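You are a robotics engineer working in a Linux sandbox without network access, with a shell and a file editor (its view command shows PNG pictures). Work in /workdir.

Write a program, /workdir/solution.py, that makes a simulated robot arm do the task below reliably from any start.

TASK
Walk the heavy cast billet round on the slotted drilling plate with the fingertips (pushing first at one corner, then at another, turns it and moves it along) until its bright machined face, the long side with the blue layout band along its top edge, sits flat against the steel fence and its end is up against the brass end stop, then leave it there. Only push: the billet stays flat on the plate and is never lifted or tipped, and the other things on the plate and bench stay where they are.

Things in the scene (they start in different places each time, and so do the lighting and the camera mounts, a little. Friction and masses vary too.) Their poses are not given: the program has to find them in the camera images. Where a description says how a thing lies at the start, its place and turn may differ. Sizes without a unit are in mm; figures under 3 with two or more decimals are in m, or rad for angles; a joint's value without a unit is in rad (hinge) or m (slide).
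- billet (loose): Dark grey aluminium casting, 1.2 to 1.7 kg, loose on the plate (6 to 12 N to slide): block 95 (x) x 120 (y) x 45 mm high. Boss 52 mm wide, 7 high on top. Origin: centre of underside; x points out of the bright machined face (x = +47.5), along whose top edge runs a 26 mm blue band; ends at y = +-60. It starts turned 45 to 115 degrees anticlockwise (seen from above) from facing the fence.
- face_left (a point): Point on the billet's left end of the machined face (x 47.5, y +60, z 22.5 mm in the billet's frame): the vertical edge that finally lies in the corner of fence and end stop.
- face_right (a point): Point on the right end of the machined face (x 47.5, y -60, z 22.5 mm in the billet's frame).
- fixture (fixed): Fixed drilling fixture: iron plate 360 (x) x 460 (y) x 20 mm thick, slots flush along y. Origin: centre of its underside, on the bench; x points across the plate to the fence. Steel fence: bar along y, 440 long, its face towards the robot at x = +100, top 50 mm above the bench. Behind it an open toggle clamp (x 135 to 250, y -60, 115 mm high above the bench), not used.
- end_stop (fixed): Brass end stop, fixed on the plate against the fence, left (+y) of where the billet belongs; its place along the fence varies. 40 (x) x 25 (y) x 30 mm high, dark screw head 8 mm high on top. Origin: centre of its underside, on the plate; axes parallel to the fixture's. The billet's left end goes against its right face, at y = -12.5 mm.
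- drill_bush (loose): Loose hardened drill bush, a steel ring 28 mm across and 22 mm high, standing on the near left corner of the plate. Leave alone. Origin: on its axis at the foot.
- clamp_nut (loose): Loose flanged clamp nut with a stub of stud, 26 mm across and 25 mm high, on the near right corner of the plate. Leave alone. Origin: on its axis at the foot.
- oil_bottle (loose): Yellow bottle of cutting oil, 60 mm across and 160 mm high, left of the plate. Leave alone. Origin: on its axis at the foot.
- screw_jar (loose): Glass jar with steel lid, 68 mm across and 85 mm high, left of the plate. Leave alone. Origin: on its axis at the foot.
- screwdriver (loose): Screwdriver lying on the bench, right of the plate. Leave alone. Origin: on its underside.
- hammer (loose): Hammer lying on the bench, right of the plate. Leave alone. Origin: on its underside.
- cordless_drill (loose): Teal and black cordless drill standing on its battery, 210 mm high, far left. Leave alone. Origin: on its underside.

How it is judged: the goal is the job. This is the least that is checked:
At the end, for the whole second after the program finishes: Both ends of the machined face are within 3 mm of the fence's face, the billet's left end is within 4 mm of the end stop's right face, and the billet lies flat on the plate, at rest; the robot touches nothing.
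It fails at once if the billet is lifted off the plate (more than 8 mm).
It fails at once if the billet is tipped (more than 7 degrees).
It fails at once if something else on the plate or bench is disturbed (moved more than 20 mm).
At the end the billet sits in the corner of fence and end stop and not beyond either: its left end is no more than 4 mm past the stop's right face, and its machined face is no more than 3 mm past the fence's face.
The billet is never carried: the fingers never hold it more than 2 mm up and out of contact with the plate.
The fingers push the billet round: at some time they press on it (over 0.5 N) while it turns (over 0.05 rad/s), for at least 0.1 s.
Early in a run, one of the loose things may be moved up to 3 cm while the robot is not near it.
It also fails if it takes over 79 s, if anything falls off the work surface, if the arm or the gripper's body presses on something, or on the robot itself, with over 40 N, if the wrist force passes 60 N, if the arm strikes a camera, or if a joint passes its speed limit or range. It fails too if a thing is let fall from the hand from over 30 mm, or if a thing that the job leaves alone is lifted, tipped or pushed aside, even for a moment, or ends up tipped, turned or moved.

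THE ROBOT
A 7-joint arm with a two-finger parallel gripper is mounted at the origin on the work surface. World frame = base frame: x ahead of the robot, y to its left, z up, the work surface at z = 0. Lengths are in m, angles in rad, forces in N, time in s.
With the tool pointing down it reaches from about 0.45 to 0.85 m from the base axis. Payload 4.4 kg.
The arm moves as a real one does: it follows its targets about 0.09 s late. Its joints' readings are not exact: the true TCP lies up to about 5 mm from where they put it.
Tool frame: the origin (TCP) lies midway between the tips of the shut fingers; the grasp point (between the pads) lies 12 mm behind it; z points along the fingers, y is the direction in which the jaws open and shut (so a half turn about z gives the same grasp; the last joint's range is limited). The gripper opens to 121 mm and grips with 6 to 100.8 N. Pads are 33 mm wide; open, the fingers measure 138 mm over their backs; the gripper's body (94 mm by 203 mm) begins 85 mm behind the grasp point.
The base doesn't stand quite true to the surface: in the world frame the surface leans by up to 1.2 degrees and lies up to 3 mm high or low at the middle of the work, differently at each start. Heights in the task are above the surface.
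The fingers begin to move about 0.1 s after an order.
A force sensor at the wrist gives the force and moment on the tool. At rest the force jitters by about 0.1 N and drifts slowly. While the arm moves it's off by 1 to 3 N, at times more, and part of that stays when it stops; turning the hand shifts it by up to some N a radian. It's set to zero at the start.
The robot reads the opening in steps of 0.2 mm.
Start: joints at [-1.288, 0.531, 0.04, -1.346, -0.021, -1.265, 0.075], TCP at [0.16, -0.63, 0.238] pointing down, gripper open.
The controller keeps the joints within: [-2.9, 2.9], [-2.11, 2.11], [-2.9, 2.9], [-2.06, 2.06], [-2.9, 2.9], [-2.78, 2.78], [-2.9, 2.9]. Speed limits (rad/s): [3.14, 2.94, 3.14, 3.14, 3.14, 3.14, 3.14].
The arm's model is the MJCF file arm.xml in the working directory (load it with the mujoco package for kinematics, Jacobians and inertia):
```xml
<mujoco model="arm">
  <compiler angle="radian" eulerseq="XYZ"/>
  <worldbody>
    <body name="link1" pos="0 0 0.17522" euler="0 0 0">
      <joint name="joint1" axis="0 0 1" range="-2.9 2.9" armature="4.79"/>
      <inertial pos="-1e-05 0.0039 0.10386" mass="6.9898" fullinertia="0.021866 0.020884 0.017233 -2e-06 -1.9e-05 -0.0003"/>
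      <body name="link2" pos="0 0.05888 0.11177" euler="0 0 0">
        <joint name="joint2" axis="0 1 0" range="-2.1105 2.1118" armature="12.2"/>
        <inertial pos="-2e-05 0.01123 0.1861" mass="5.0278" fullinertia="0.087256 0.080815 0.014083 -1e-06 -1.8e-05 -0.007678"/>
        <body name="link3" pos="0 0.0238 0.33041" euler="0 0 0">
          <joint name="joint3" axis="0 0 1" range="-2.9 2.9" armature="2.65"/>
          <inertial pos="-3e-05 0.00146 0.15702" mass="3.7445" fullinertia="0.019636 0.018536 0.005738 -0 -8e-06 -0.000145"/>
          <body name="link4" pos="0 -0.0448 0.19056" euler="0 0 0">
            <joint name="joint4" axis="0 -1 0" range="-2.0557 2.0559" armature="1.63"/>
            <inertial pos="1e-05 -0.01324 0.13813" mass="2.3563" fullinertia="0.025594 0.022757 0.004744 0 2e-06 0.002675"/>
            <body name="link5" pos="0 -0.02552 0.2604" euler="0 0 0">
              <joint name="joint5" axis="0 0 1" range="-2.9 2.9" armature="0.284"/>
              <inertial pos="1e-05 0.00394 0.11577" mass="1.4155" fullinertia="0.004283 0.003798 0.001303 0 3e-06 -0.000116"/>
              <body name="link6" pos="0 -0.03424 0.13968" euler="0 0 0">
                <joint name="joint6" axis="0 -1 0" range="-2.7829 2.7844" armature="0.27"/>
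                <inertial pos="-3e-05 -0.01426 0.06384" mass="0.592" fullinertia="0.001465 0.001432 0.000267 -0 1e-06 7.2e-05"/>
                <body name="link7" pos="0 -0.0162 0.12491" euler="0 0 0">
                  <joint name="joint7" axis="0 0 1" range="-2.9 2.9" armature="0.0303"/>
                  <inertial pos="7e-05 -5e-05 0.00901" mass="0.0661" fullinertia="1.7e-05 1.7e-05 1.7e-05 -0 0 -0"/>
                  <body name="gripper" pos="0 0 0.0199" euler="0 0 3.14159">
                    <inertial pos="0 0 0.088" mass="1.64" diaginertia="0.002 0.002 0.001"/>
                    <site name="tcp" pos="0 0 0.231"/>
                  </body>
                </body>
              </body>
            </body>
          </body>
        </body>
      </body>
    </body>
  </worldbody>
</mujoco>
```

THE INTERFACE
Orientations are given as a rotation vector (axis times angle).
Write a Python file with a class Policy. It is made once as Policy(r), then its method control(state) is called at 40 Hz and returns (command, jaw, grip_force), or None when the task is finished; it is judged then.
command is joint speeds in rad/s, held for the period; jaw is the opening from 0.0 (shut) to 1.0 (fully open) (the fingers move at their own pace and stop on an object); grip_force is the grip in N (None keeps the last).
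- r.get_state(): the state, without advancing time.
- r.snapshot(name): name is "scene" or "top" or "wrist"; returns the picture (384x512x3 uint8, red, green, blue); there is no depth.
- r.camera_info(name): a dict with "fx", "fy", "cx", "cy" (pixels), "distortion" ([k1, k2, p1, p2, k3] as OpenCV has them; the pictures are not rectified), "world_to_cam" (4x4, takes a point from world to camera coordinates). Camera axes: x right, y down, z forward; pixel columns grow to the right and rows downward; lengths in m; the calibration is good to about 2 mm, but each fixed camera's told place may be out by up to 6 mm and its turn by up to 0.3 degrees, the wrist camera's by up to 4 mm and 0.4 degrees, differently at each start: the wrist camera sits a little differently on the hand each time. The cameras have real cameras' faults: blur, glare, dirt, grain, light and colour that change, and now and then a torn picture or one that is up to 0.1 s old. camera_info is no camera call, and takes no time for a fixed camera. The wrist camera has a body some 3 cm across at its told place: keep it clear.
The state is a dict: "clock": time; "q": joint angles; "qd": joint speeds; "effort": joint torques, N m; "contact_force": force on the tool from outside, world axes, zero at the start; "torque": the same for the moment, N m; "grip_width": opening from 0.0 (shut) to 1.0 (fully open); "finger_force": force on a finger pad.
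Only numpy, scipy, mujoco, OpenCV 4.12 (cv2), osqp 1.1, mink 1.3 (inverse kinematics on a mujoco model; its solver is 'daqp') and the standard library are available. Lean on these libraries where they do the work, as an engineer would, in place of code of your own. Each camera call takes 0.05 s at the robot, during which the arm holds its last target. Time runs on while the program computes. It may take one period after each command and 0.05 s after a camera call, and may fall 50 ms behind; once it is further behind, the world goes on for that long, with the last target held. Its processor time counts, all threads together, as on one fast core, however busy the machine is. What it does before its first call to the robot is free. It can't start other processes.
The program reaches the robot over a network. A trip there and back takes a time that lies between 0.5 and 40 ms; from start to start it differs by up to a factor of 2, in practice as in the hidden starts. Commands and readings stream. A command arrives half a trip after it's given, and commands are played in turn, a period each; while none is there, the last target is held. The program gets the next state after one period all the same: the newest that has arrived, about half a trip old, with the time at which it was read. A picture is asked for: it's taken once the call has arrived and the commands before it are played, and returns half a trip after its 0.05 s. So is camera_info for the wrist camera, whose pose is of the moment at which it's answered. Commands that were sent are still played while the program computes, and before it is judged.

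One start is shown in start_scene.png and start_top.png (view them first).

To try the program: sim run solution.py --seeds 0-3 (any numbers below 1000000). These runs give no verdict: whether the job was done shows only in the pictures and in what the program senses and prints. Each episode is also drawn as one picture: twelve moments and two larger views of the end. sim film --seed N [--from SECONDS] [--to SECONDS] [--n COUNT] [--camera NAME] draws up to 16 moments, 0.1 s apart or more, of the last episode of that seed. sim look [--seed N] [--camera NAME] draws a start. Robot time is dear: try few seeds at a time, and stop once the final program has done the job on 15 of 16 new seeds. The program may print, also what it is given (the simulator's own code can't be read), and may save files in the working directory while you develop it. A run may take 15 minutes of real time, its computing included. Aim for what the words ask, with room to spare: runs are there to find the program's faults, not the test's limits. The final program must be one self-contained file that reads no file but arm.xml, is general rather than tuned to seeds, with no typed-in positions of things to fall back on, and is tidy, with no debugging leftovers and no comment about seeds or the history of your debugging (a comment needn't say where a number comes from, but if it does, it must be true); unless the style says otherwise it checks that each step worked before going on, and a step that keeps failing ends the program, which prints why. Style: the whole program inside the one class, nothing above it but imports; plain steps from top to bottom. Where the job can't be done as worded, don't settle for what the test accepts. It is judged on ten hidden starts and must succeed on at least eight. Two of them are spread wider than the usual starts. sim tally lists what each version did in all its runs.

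View /workdir/start_scene.png

View /workdir/start_top.png

```bash
cd /workdir; ls -la; cat arm.xml | head -5; sim --help; nproc; python -V
```

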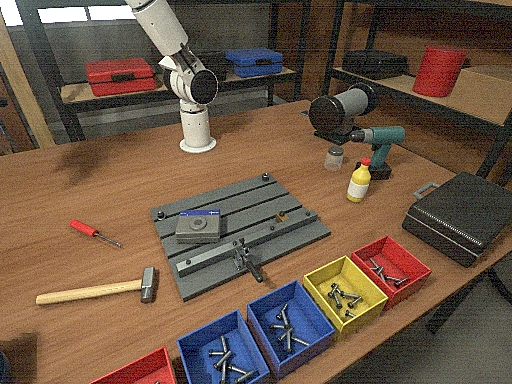

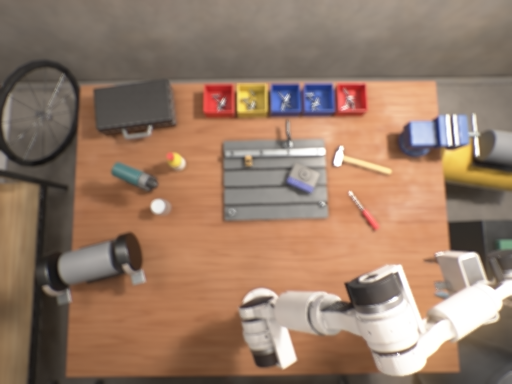

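```text
total 664
drwxr-xr-x  3 agent agent   4096 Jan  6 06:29 .
drwxr-xr-x 23 root  root    4096 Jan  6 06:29 ..
-rw-r--r--  1 agent agent   2417 Jan  1  1970 arm.xml
drwxr-xr-x  2 agent agent   4096 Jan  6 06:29 pics
-rw-r--r--  1 agent agent 472179 Jan  1  1970 start_scene.png
-rw-r--r--  1 agent agent 188283 Jan  1  1970 start_top.png
<mujoco model="arm">
  <compiler angle="radian" eulerseq="XYZ"/>
  <worldbody>
    <body name="link1" pos="0 0 0.17522" euler="0 0 0">
      <joint name="joint1" axis="0 0 1" range="-2.9 2.9" armature="4.79"/>
usage: sim [-h] {run,look,film,tally} ...

positional arguments:
  {run,look,film,tally}

options:
  -h, --help            show this help message and exit
4
Python 3.13.15
```

```bash
cd /workdir; for c in run look film tally; do sim $c --help; done; ls pics; sim tally
```

```text
usage: sim run [-h] [--seeds SEEDS] [--film] program

positional arguments:
  program

options:
  -h, --help     show this help message and exit
  --seeds SEEDS
  --film
usage: sim look [-h] [--seed SEED] [--camera CAMERA]

options:
  -h, --help       show this help message and exit
  --seed SEED
  --camera CAMERA
usage: sim film [-h] [--seed SEED] [--from START] [--to STOP] [--n N]
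                [--camera CAMERA]

options:
  -h, --help       show this help message and exit
  --seed SEED
  --from START
  --to STOP
  --n N
  --camera CAMERA
usage: sim tally [-h] [program]

positional arguments:
  program

options:
  -h, --help  show this help message and exit
no runs yet
```

```bash
cd /workdir; for s in 1 2 3 4 5 6; do sim look --seed $s --camera top; done; sim look --seed 1 --camera wrist; sim look --seed 1; ls pics
```

```text
picture: /workdir/pics/look_1.png
picture: /workdir/pics/look_2.png
picture: /workdir/pics/look_3.png
picture: /workdir/pics/look_4.png
picture: /workdir/pics/look_5.png
picture: /workdir/pics/look_6.png
picture: /workdir/pics/look_7.png
picture: /workdir/pics/look_8.png
look_1.png
look_2.png
look_3.png
look_4.png
look_5.png
look_6.png
look_7.png
look_8.png
```

```bash
cd /workdir; python -c "
import cv2,numpy as np
ims=[cv2.imread(f'pics/look_{i}.png') for i in range(1,9)]
print([i.shape for i in ims])
cv2.imwrite('m.png',np.vstack([np.hstack(ims[i:i+3]) for i in (0,3)]))
cv2.imwrite('m2.png',np.hstack(ims[6:8]))
"
```

View /workdir/m.png

View /workdir/m2.png

```text
[(384, 512, 3), (384, 512, 3), (384, 512, 3), (384, 512, 3), (384, 512, 3), (384, 512, 3), (384, 512, 3), (384, 512, 3)]
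```

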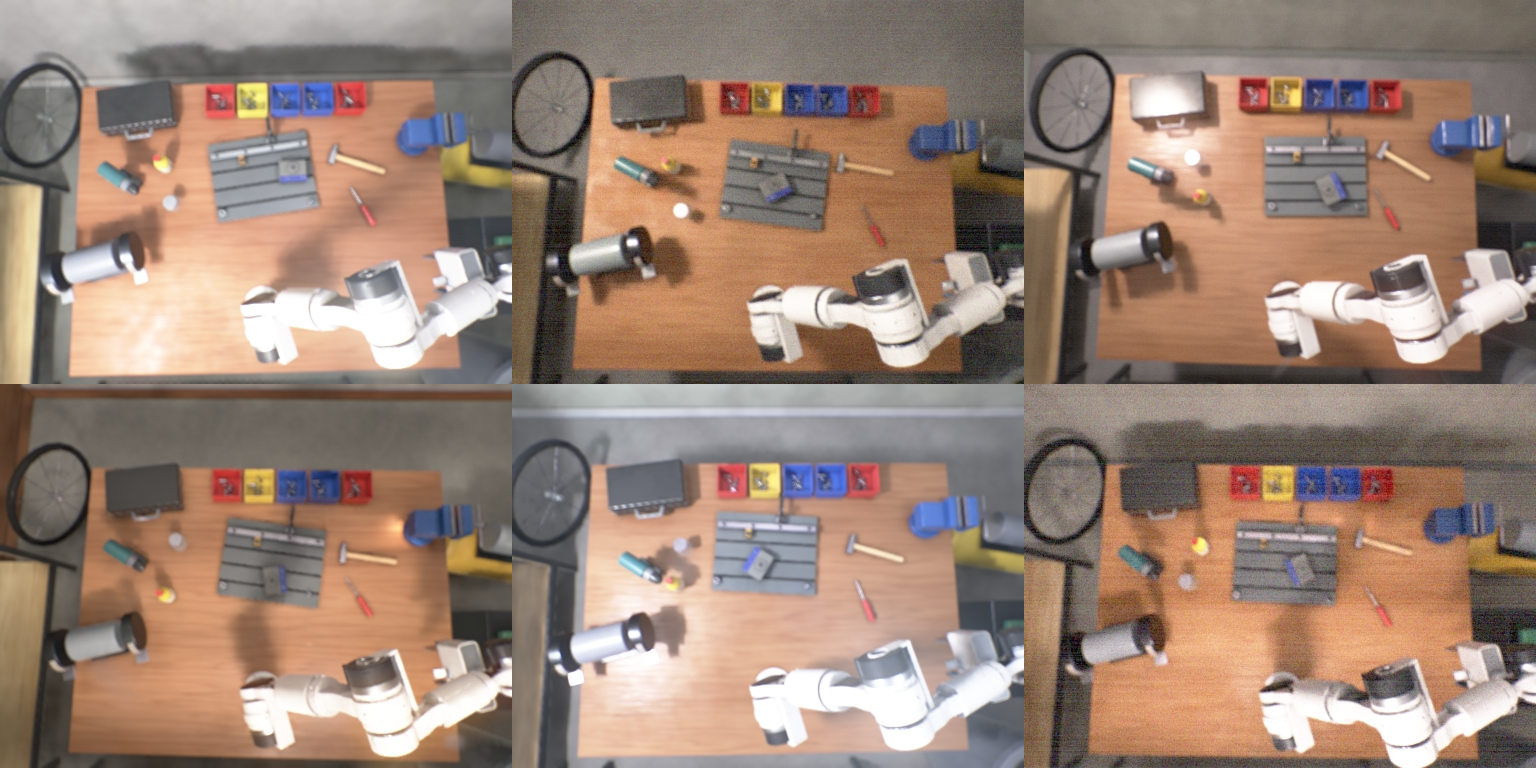

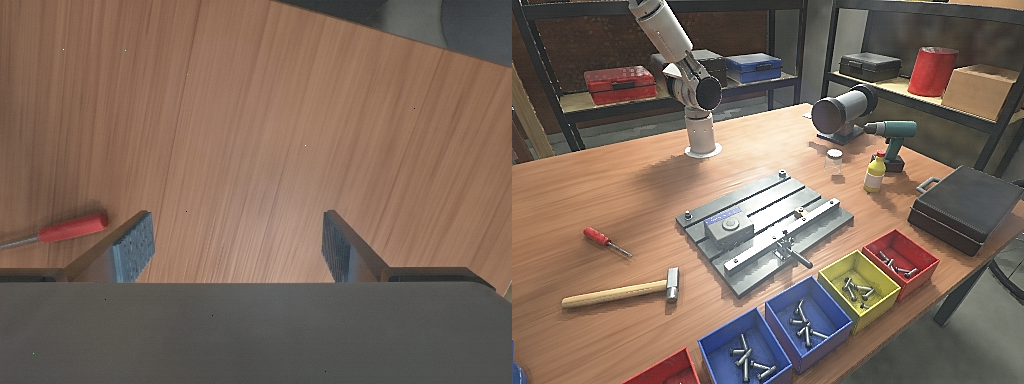

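```bash
mkdir -p /workdir/dev /workdir/data; cd /workdir; cat > dev/explore.py <<'EOF'
import numpy as np, mujoco, mink, cv2, pickle, time, os
from scipy.spatial.transform import Rotation as Rot
class Policy:
    def __init__(s,r):
        s.r=r; s.m=mujoco.MjModel.from_xml_path('arm.xml'); s.cfg=mink.Configuration(s.m)
        s.st=r.get_state(); s.cfg.update(np.array(s.st['q'])); s.jaw=1.0
        s.task=mink.FrameTask('tcp','site',1.0,0.5,lm_damping=1e-3)
        s.post=mink.PostureTask(s.m,cost=[0,0,0.02,0,0,0,0]); s.post.set_target(np.zeros(7))
        s.shots=[]; s.log=[]; s.g=s.run()
    def control(s,st):
        s.st=st; s.log.append((dict(st),s.cfg.q.copy())); return next(s.g,None)
    def pose(s):
        T=s.cfg.get_transform_frame_to_world('tcp','site'); R=T.rotation().as_matrix()
        return np.r_[T.translation(),np.arctan2(R[1,0],R[0,0])]
    def step(s,p):
        R=Rot.from_euler('z',p[3]).as_matrix()@np.diag([1,-1,-1])
        s.task.set_target(mink.SE3.from_rotation_and_translation(mink.SO3.from_matrix(R),p[:3]))
        v=mink.solve_ik(s.cfg,[s.task,s.post],0.025,'daqp',1e-6); v=v/max(1,np.abs(v).max()/2)
        s.cfg.integrate_inplace(v,0.025); return v,s.jaw,40.
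    def move(s,p,T):
        a=s.p.copy(); p=np.array(p,float); n=int(T*40)
        for i in range(1,n+1):
            u=i/n; u=u*u*(3-2*u); s.p=a+(p-a)*u; yield s.step(s.p)
        for i in range(14): yield s.step(s.p)
    def shot(s,names):
        for n in names:
            im=s.r.snapshot(n); s.shots.append(dict(name=n,im=im,info=s.r.camera_info(n),st=dict(s.st),qt=s.cfg.q.copy(),p=s.p.copy()))
    def run(s):
        s.p=s.pose(); print(s.p, s.cfg.get_transform_frame_to_world('tcp','site').rotation().as_matrix())
        s.shot(['top','top','top','scene','wrist'])
        i=s.shots[-1]['info']; print(i)
        T=s.cfg.get_transform_frame_to_world('tcp','site').as_matrix()
        print(np.linalg.inv(T)@np.linalg.inv(np.array(i['world_to_cam'])))
        y=s.p[3]; y0=np.round(y/np.pi)*np.pi
        s.jaw=0.
        yield from s.move([0.58,-0.05,0.28,y0],3); s.shot(['wrist','scene']); print(s.cfg.q,s.st['q'])
        yield from s.move([0.58,-0.05,0.16,y0],1); s.shot(['wrist','scene'])
        s.jaw=0.5
        yield from s.move([0.58,-0.05,0.11,y0+1],1.5); s.shot(['wrist','scene','top']); print(s.cfg.q,s.st['q'])
        yield from s.move([0.58,-0.05,0.11,y0-1],2); s.shot(['wrist','scene']); print(s.cfg.q,s.st['q'])
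        pickle.dump((s.shots,s.log),open('data/ex_%d.pkl'%(time.time()*1000),'wb'))
EOF
time sim run dev/explore.py --seeds 0; ls data pics
```

```text
seed 0: ran (10.97 s)
  peaks (forces smoothed over 0.04 s; joint_speed as a share of its limit): {'wrist_N': 1.47, 'joint_speed': 0.48}
  printed:
    [ 0.16006166 -0.62958796  0.23778342 -1.32189944] [[ 2.46334740e-01 -9.69184780e-01 -2.41364673e-04]
     [-9.69183772e-01 -2.46334833e-01  1.40200760e-03]
     [-1.41826096e-03 -1.11436453e-04 -9.99998988e-01]]
    {'fx': 314.016, 'fy': 313.608, 'cx': 256.17199999999997, 'cy': 190.51600000000002, 'distortion': array([-0.05225,  0.05887,  0.00064,  0.00106, -0.01966]), 'world_to_cam': array([[-9.69184510e-01, -2.46335078e-01,  6.43805086e-04,
            -1.20099643e-02],
           [-2.38121644e-01,  9.37532336e-01,  2.53635963e-01,
             5.95399686e-01],
           [-6.30830230e-02,  2.45666743e-01, -9.67299532e-01,
             6.20373656e-01],
           [ 0.00000000e+00,  0.00000000e+00,  0.00000000e+00,
             1.00000000e+00]])}
    [[-7.66407900e-07 -9.67658481e-01 -2.52263877e-01  8.33634649e-02]
     [ 9.99999715e-01 -1.91261691e-04  7.30622201e-04  1.17369590e-02]
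     [-7.55241185e-04 -2.52263805e-01  9.67658205e-01 -2.11416436e-01]
     [ 0.00000000e+00  0.00000000e+00  0.00000000e+00  1.00000000e+00]]
    [-2.05349918e-02  3.88253130e-01  2.46468289e-19 -1.46986117e+00
     -1.04427929e-12 -1.28347836e+00 -2.05323383e-02] [-2.05566127e-02  3.87560618e-01  3.74591631e-04 -1.46955231e+00
      9.86994735e-05 -1.28343865e+00 -2.06077354e-02]
    [-2.05349918e-02  5.38676791e-01  9.30321216e-19 -1.70189776e+00
     -8.40611504e-12 -9.01018101e-01 -1.02053234e+00] [-2.05121850e-02  5.37622422e-01 -2.21749377e-04 -1.70106727e+00
     -1.49302160e-04 -9.00918430e-01 -1.02063682e+00]
    [-2.05349919e-02  5.38676791e-01  9.20553997e-20 -1.70189776e+00
      8.92043826e-12 -9.01018101e-01  9.79467662e-01] [-2.05362421e-02  5.38043974e-01 -2.47931934e-04 -1.70122360e+00
     -1.30637919e-04 -9.00910203e-01  9.79389334e-01]
seed 0 drawn, picture: /workdir/pics/film_1_0.png
1 run
data:
ex_1799217077423.pkl

pics:
film_1_0.png
look_1.png
look_2.png
look_3.png
look_4.png
look_5.png
look_6.png
look_7.png
look_8.png

real	0m15.108s
user	0m0.027s
sys	0m0.014s
```

```bash
cd /workdir; python -c "
import pickle,glob,cv2,numpy as np
sh,log=pickle.load(open(sorted(glob.glob('data/ex_*'))[-1],'rb'))
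np.set_printoptions(precision=4,suppress=True)
for s in sh[2:4]: print(s['name'],s['info'], np.linalg.inv(s['info']['world_to_cam']))
print(log[-1][0])
w=[cv2.resize(s['im'][...,::-1],None,fx=1.6,fy=1.6,interpolation=cv2.INTER_CUBIC) for s in sh[5:] if s['name']=='wrist']
cv2.imwrite('m.png',np.vstack([np.hstack(w[:2]),np.hstack(w[2:])]))
w=[cv2.resize(s['im'][...,::-1],None,fx=1.6,fy=1.6,interpolation=cv2.INTER_CUBIC) for s in sh[5:] if s['name']=='scene']
cv2.imwrite('m2.png',np.vstack([np.hstack(w[:2]),np.hstack(w[2:])]))
"
```

View /workdir/m.png

View /workdir/m2.png

View /workdir/pics/film_1_0.png

```text
top {'fx': 310.856, 'fy': 310.81600000000003, 'cx': 251.748, 'cy': 195.22, 'distortion': array([-0.0498,  0.0519, -0.0003,  0.0008, -0.0152]), 'world_to_cam': array([[-0.0073, -0.9999, -0.0097,  0.0388],
       [-0.9937,  0.0084, -0.112 ,  0.4885],
       [ 0.112 ,  0.0088, -0.9937,  1.3435],
       [ 0.    ,  0.    ,  0.    ,  1.    ]])} [[-0.0073 -0.9937  0.112   0.3351]
 [-0.9999  0.0084  0.0088  0.0229]
 [-0.0097 -0.112  -0.9937  1.39  ]
 [ 0.      0.      0.      1.    ]]
scene {'fx': 272.512, 'fy': 271.776, 'cx': 253.12399999999997, 'cy': 185.908, 'distortion': array([ 0.057, -0.05 ,  0.   ,  0.   ,  0.   ]), 'world_to_cam': array([[ 0.4981,  0.867 ,  0.013 , -0.279 ],
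       [ 0.5297, -0.2923, -0.7962, -0.1927],
       [-0.6865,  0.4035, -0.6049,  1.3228],
       [ 0.    ,  0.    ,  0.    ,  1.    ]])} [[ 0.4981  0.5297 -0.6865  1.1492]
 [ 0.867  -0.2923  0.4035 -0.3482]
 [ 0.013  -0.7962 -0.6049  0.6504]
 [ 0.      0.      0.      1.    ]]
{'clock': 9.5583, 'q': array([-0.0205,  0.538 , -0.0002, -1.7012, -0.0001, -0.9009,  0.9794]), 'qd': array([-0.0002, -0.0005, -0.0004,  0.0002,  0.0004, -0.0009,  0.0004]), 'effort': array([ -0.5989, -40.0242,  -3.5335,  12.0353,  -1.3732,   0.5667,
         0.1395]), 'contact_force': array([-0.9718,  0.2679,  0.1061]), 'torque': array([0.0098, 0.0247, 0.0042]), 'finger_force': 0.0, 'grip_width': 0.49991743725231175}
```

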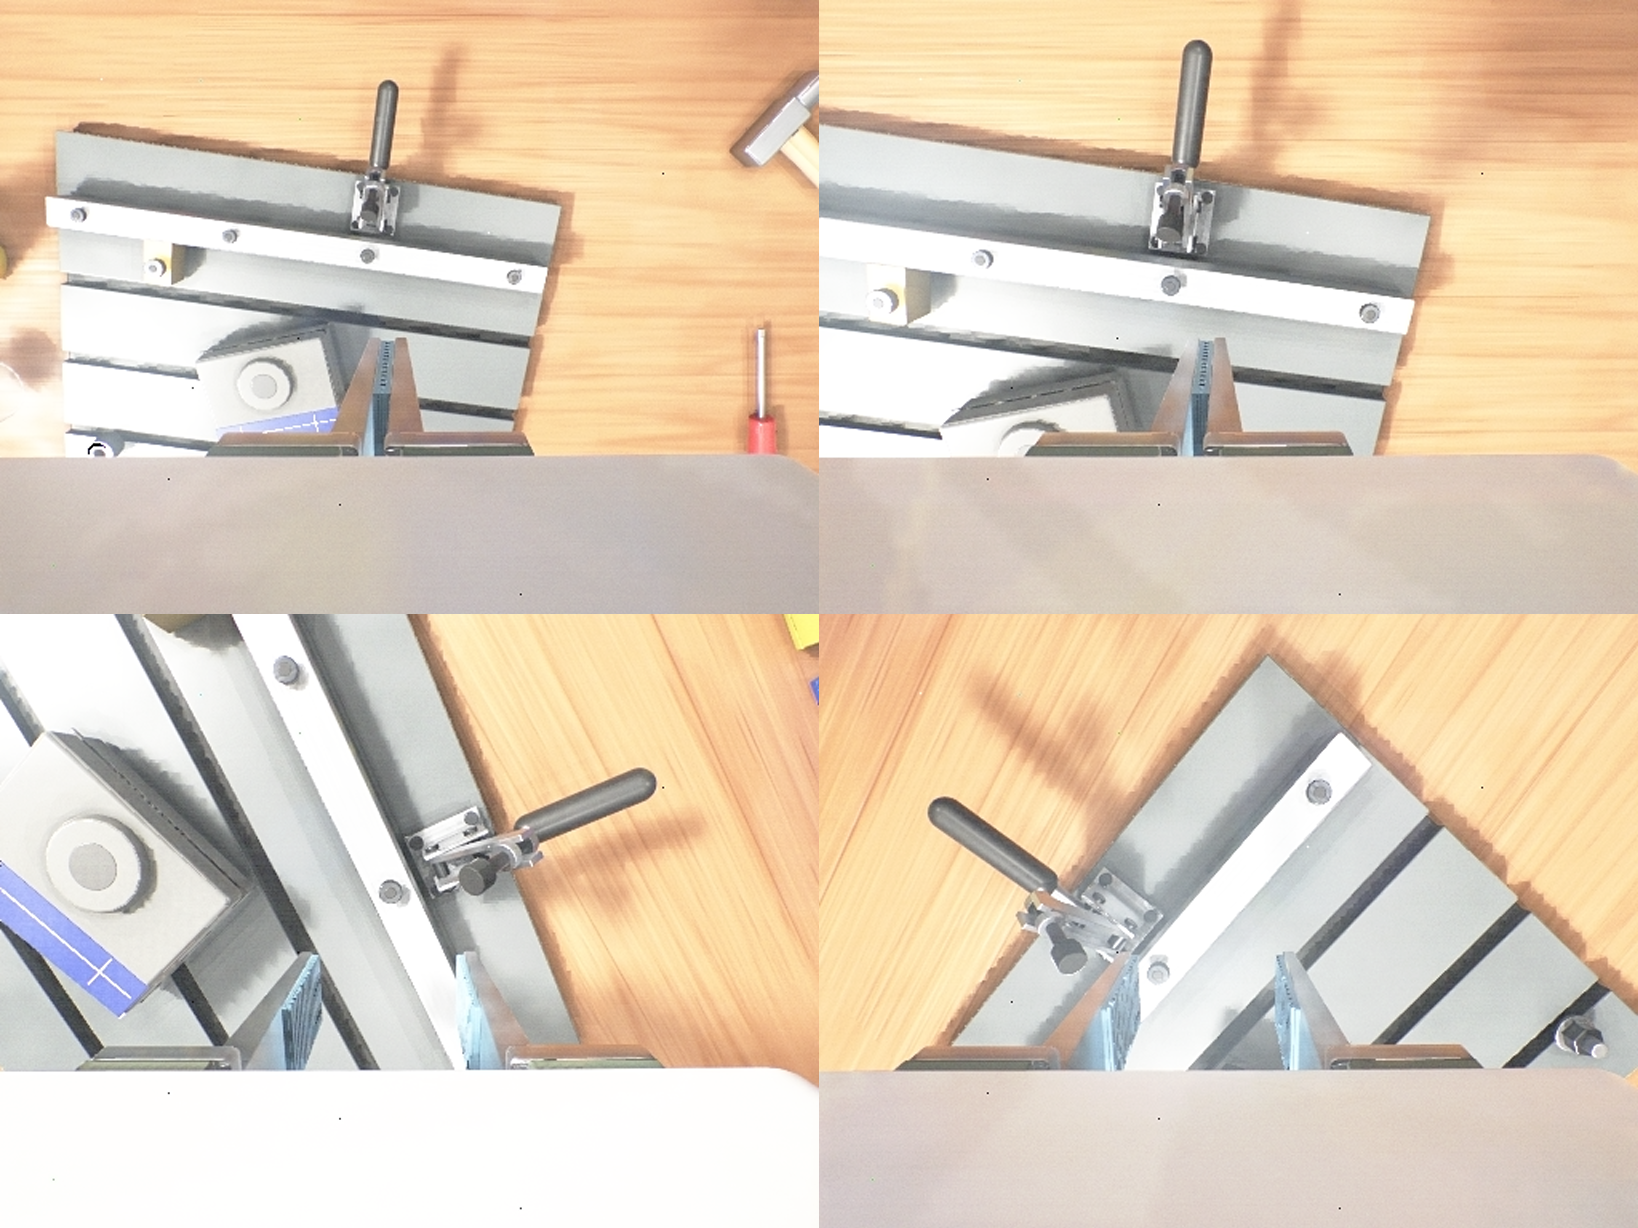

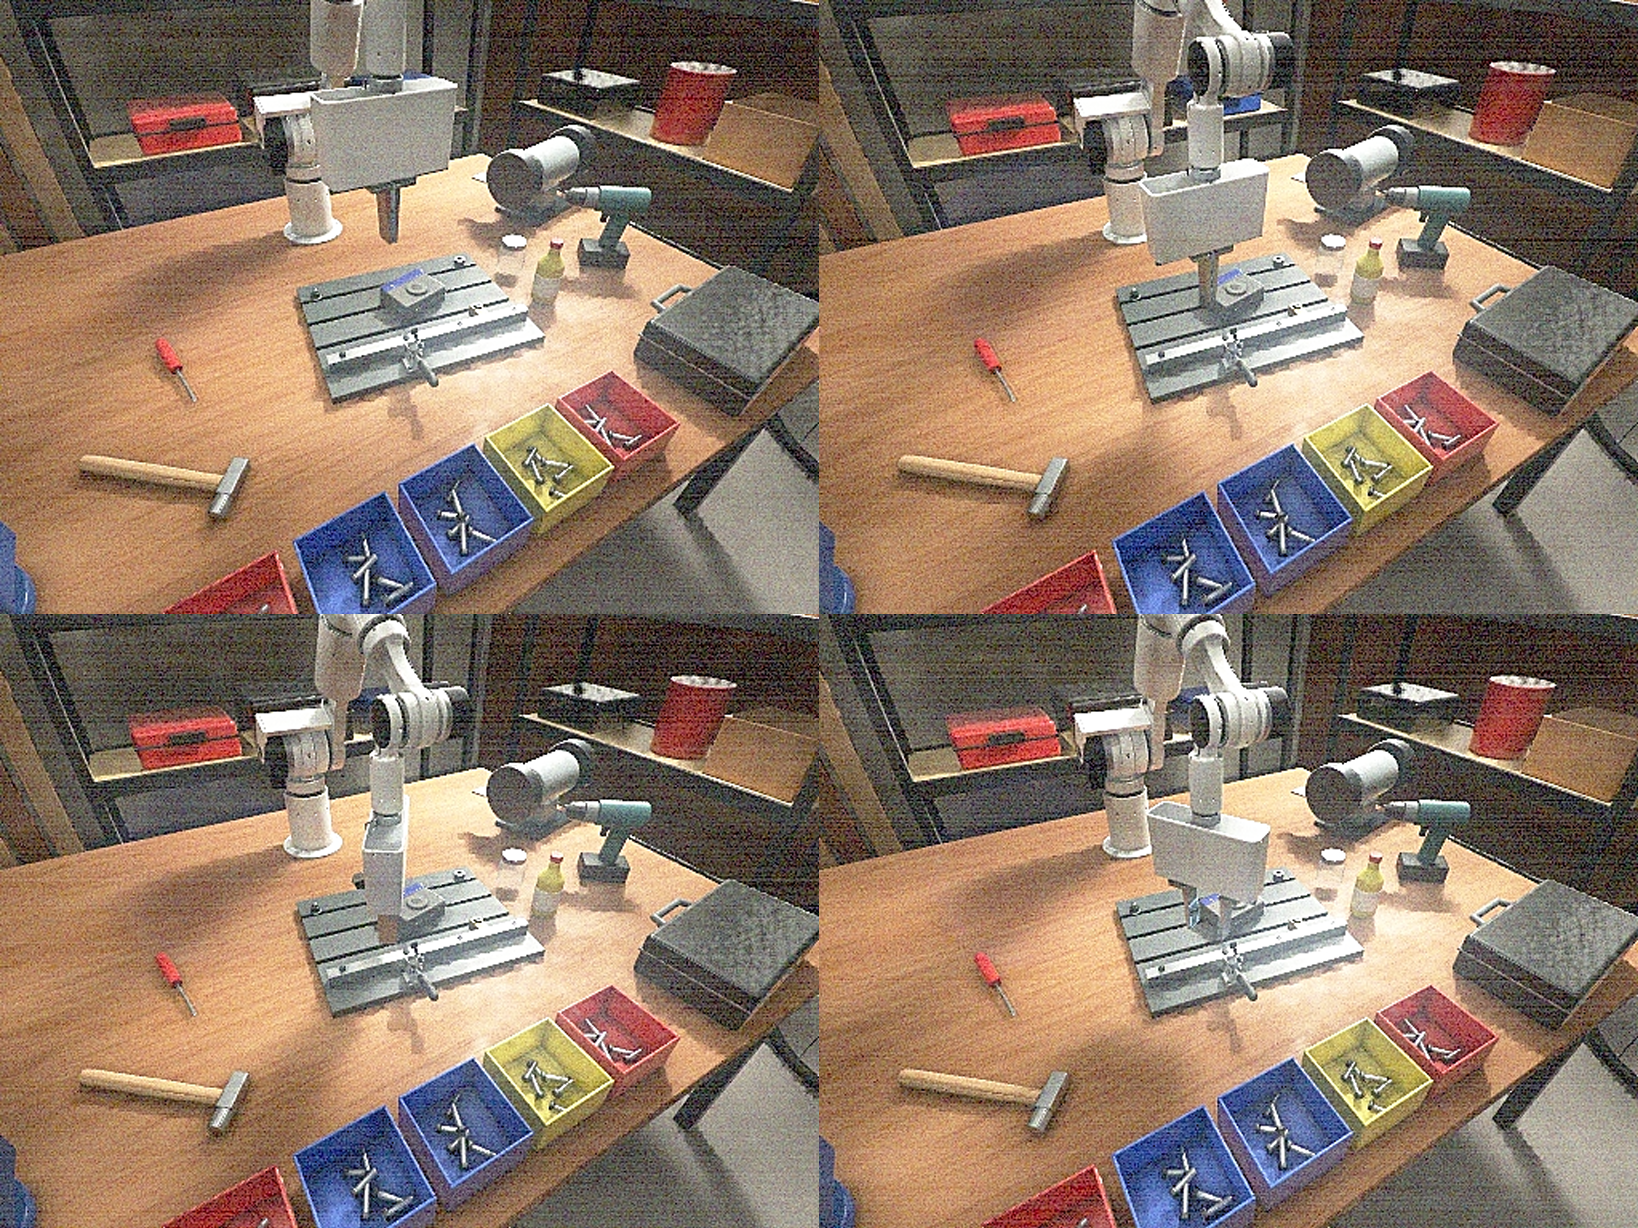

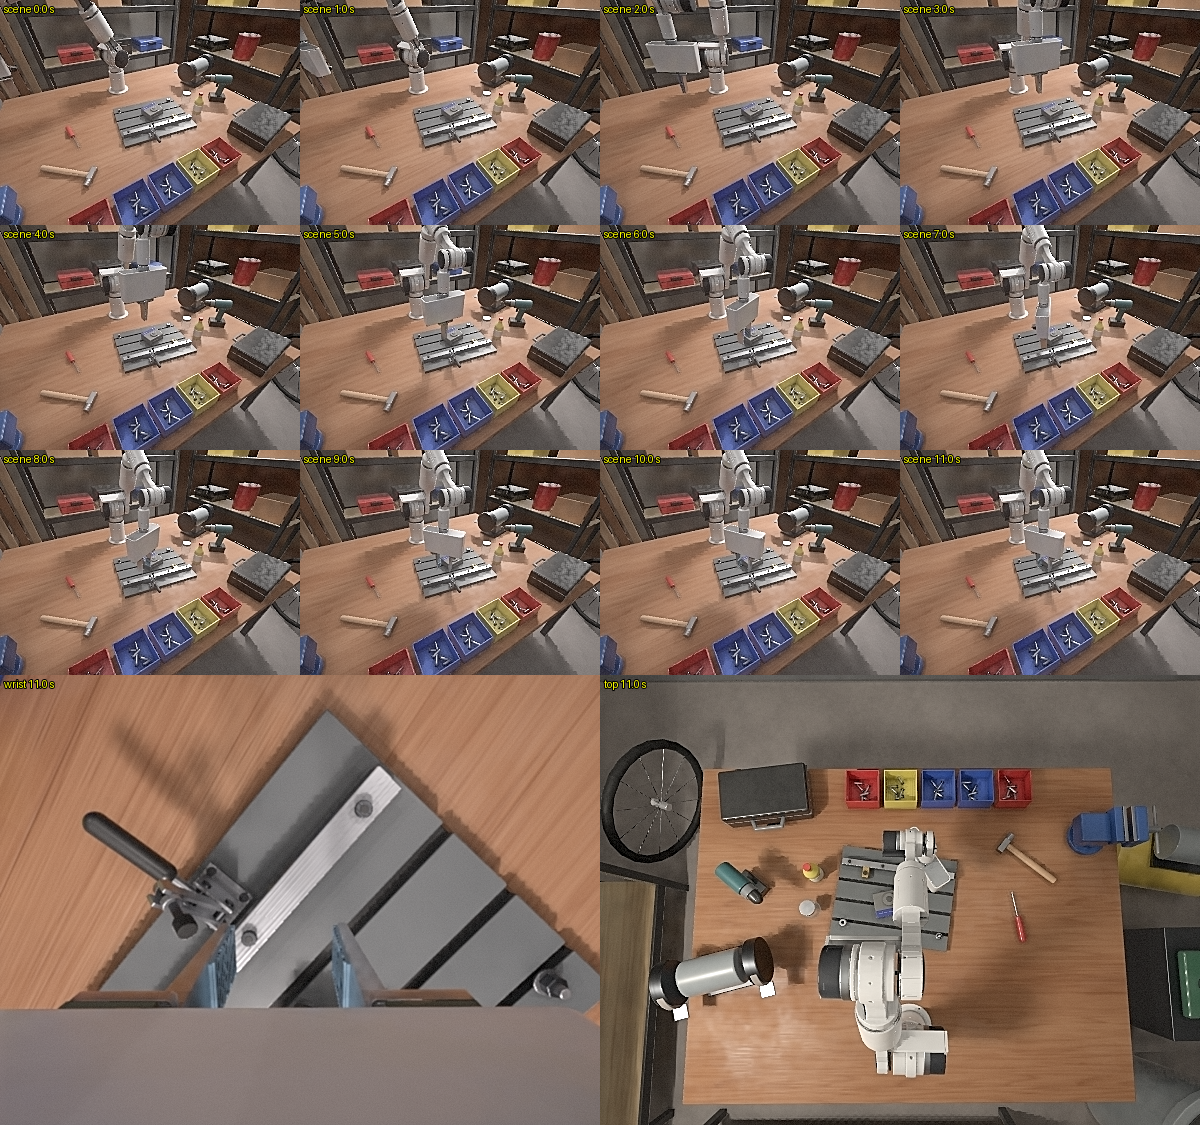

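```bash
cd /workdir; cat > dev/reach.py <<'EOF'
import numpy as np, mujoco
from scipy.optimize import minimize
m=mujoco.MjModel.from_xml_path('arm.xml'); d=mujoco.MjData(m)
def fk(q):
    d.qpos[:]=q; mujoco.mj_kinematics(m,d); return d.site_xpos[0].copy(), d.site_xmat[0].reshape(3,3).copy()
for z in (0.04,0.1,0.2,0.3):
  for q3 in (-1.2,-0.8,-0.4,0,0.4,0.8,1.2):
    b=[(-2.9,2.9),(-2,2),(q3,q3),(-2.02,2.02),(-2.8,2.8),(-2.7,2.7),(0,0)]
    r=minimize(lambda q:fk(q)[0][0],[0,.5,q3,-1.8,0,-.9,0],bounds=b,constraints=dict(type='eq',fun=lambda q:np.r_[fk(q)[0][1],fk(q)[0][2]-z,fk(q)[1][:2,2]]),method='SLSQP')
    print(z,q3,round(r.fun,3),r.x.round(2))
EOF
python dev/reach.py
python - <<'EOF'
s=open('/workdir/dev/explore.py').read()
a=s.index('    def run(s):')
s=s[:a]+'''    def run(s):
        s.p=s.pose(); s.shot(['top','top','top','scene']); s.jaw=0.
        yield from s.move([0.52,0.0,0.33,0],2.2); s.shot(['wrist','wrist'])
        yield from s.move([0.50,-0.04,0.16,0],0.8); s.shot(['wrist'])
        pickle.dump((s.shots,s.log),open('data/v_%d.pkl'%(time.time()*1000),'wb'))
'''
open('/workdir/dev/views.py','w').write(s)
EOF
sim run dev/views.py --seeds 1-12 | grep -v drawn
```

```text
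0.04 -1.2 0.387 [ 0.76  1.01 -1.2  -2.02  1.16 -1.04  0.  ]
0.04 -0.8 0.408 [ 0.62  0.72 -0.8  -2.02  0.78 -0.74  0.  ]
0.04 -0.4 0.444 [ 0.38  0.57 -0.4  -2.02  0.37 -0.62  0.  ]
0.04 0 0.485 [ 0.08  0.51  0.   -2.02 -0.   -0.62  0.  ]
0.04 0.4 0.524 [-0.22  0.51  0.4  -2.02 -0.31 -0.67  0.  ]
0.04 0.8 0.558 [-0.51  0.57  0.8  -2.02 -0.58 -0.79  0.  ]
0.04 1.2 0.583 [-0.75  0.73  1.2  -2.02 -0.83 -1.    0.  ]
0.1 -1.2 0.369 [ 0.83  0.82 -1.2  -2.02  0.94 -1.01  0.  ]
0.1 -0.8 0.394 [ 0.67  0.56 -0.8  -2.02  0.56 -0.8   0.  ]
0.1 -0.4 0.428 [ 0.4   0.43 -0.4  -2.02  0.24 -0.74  0.  ]
0.1 0 0.465 [ 0.08  0.38  0.   -2.02  0.   -0.74  0.  ]
0.1 0.4 0.501 [-0.23  0.38  0.4  -2.02 -0.21 -0.78  0.  ]
0.1 0.8 0.534 [-0.52  0.43  0.8  -2.02 -0.41 -0.85  0.  ]
0.1 1.2 0.56 [-0.77  0.56  1.2  -2.02 -0.63 -1.    0.  ]
0.2 -1.2 0.324 [ 1.08  0.43 -1.2  -2.02  0.47 -1.01  0.  ]
0.2 -0.8 0.35 [ 0.82  0.24 -0.8  -2.02  0.21 -0.96  0.  ]
0.2 -0.4 0.378 [ 0.46  0.18 -0.4  -2.02  0.08 -0.96  0.  ]
0.2 0 0.41 [ 0.09  0.15  0.   -2.02  0.   -0.97  0.  ]
0.2 0.4 0.444 [-0.26  0.15  0.4  -2.02 -0.07 -0.98  0.  ]
0.2 0.8 0.474 [-0.58  0.18  0.8  -2.02 -0.15 -1.    0.  ]
0.2 1.2 0.5 [-0.87  0.25  1.2  -2.02 -0.27 -1.05  0.  ]
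0.3 -1.2 0.313 [ 1.57 -0.06 -1.2  -1.92 -0.06 -1.25  0.  ]
0.3 -0.8 0.27 [ 1.33 -0.28 -0.8  -2.02 -0.2  -1.32  0.  ]
0.3 -0.4 0.286 [ 0.63 -0.15 -0.4  -2.02 -0.06 -1.26  0.  ]
0.3 0 0.317 [ 0.12 -0.12  0.   -2.02  0.   -1.24  0.  ]
0.3 0.4 0.351 [-0.32 -0.12  0.4  -2.02  0.05 -1.24  0.  ]
0.3 0.8 0.379 [-0.74 -0.15  0.8  -2.02  0.12 -1.23  0.  ]
0.3 1.2 0.393 [-1.22 -0.29  1.2  -2.02  0.29 -1.24  0.  ]
seed 1: ran (5.38 s)
  peaks (forces smoothed over 0.04 s; joint_speed as a share of its limit): {'wrist_N': 2.3, 'joint_speed': 0.34}
seed 2: ran (5.38 s)
  peaks (forces smoothed over 0.04 s; joint_speed as a share of its limit): {'wrist_N': 2.33, 'joint_speed': 0.34}
seed 3: ran (5.41 s)
  peaks (forces smoothed over 0.04 s; joint_speed as a share of its limit): {'wrist_N': 2.35, 'joint_speed': 0.34}
seed 4: ran (5.4 s)
  peaks (forces smoothed over 0.04 s; joint_speed as a share of its limit): {'wrist_N': 2.32, 'joint_speed': 0.34}
seed 5: ran (5.41 s)
  peaks (forces smoothed over 0.04 s; joint_speed as a share of its limit): {'wrist_N': 2.33, 'joint_speed': 0.34}
seed 6: ran (5.38 s)
  peaks (forces smoothed over 0.04 s; joint_speed as a share of its limit): {'wrist_N': 2.33, 'joint_speed': 0.34}
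seed 7: ran (5.41 s)
  peaks (forces smoothed over 0.04 s; joint_speed as a share of its limit): {'wrist_N': 2.34, 'joint_speed': 0.34}
seed 8: ran (5.38 s)
  peaks (forces smoothed over 0.04 s; joint_speed as a share of its limit): {'wrist_N': 2.34, 'joint_speed': 0.34}
seed 9: ran (5.39 s)
  peaks (forces smoothed over 0.04 s; joint_speed as a share of its limit): {'wrist_N': 2.32, 'joint_speed': 0.34}
seed 10: ran (5.4 s)
  peaks (forces smoothed over 0.04 s; joint_speed as a share of its limit): {'wrist_N': 2.3, 'joint_speed': 0.34}
seed 11: ran (5.43 s)
  peaks (forces smoothed over 0.04 s; joint_speed as a share of its limit): {'wrist_N': 2.32, 'joint_speed': 0.34}
seed 12: ran (5.4 s)
  peaks (forces smoothed over 0.04 s; joint_speed as a share of its limit): {'wrist_N': 2.32, 'joint_speed': 0.34}
12 run
```

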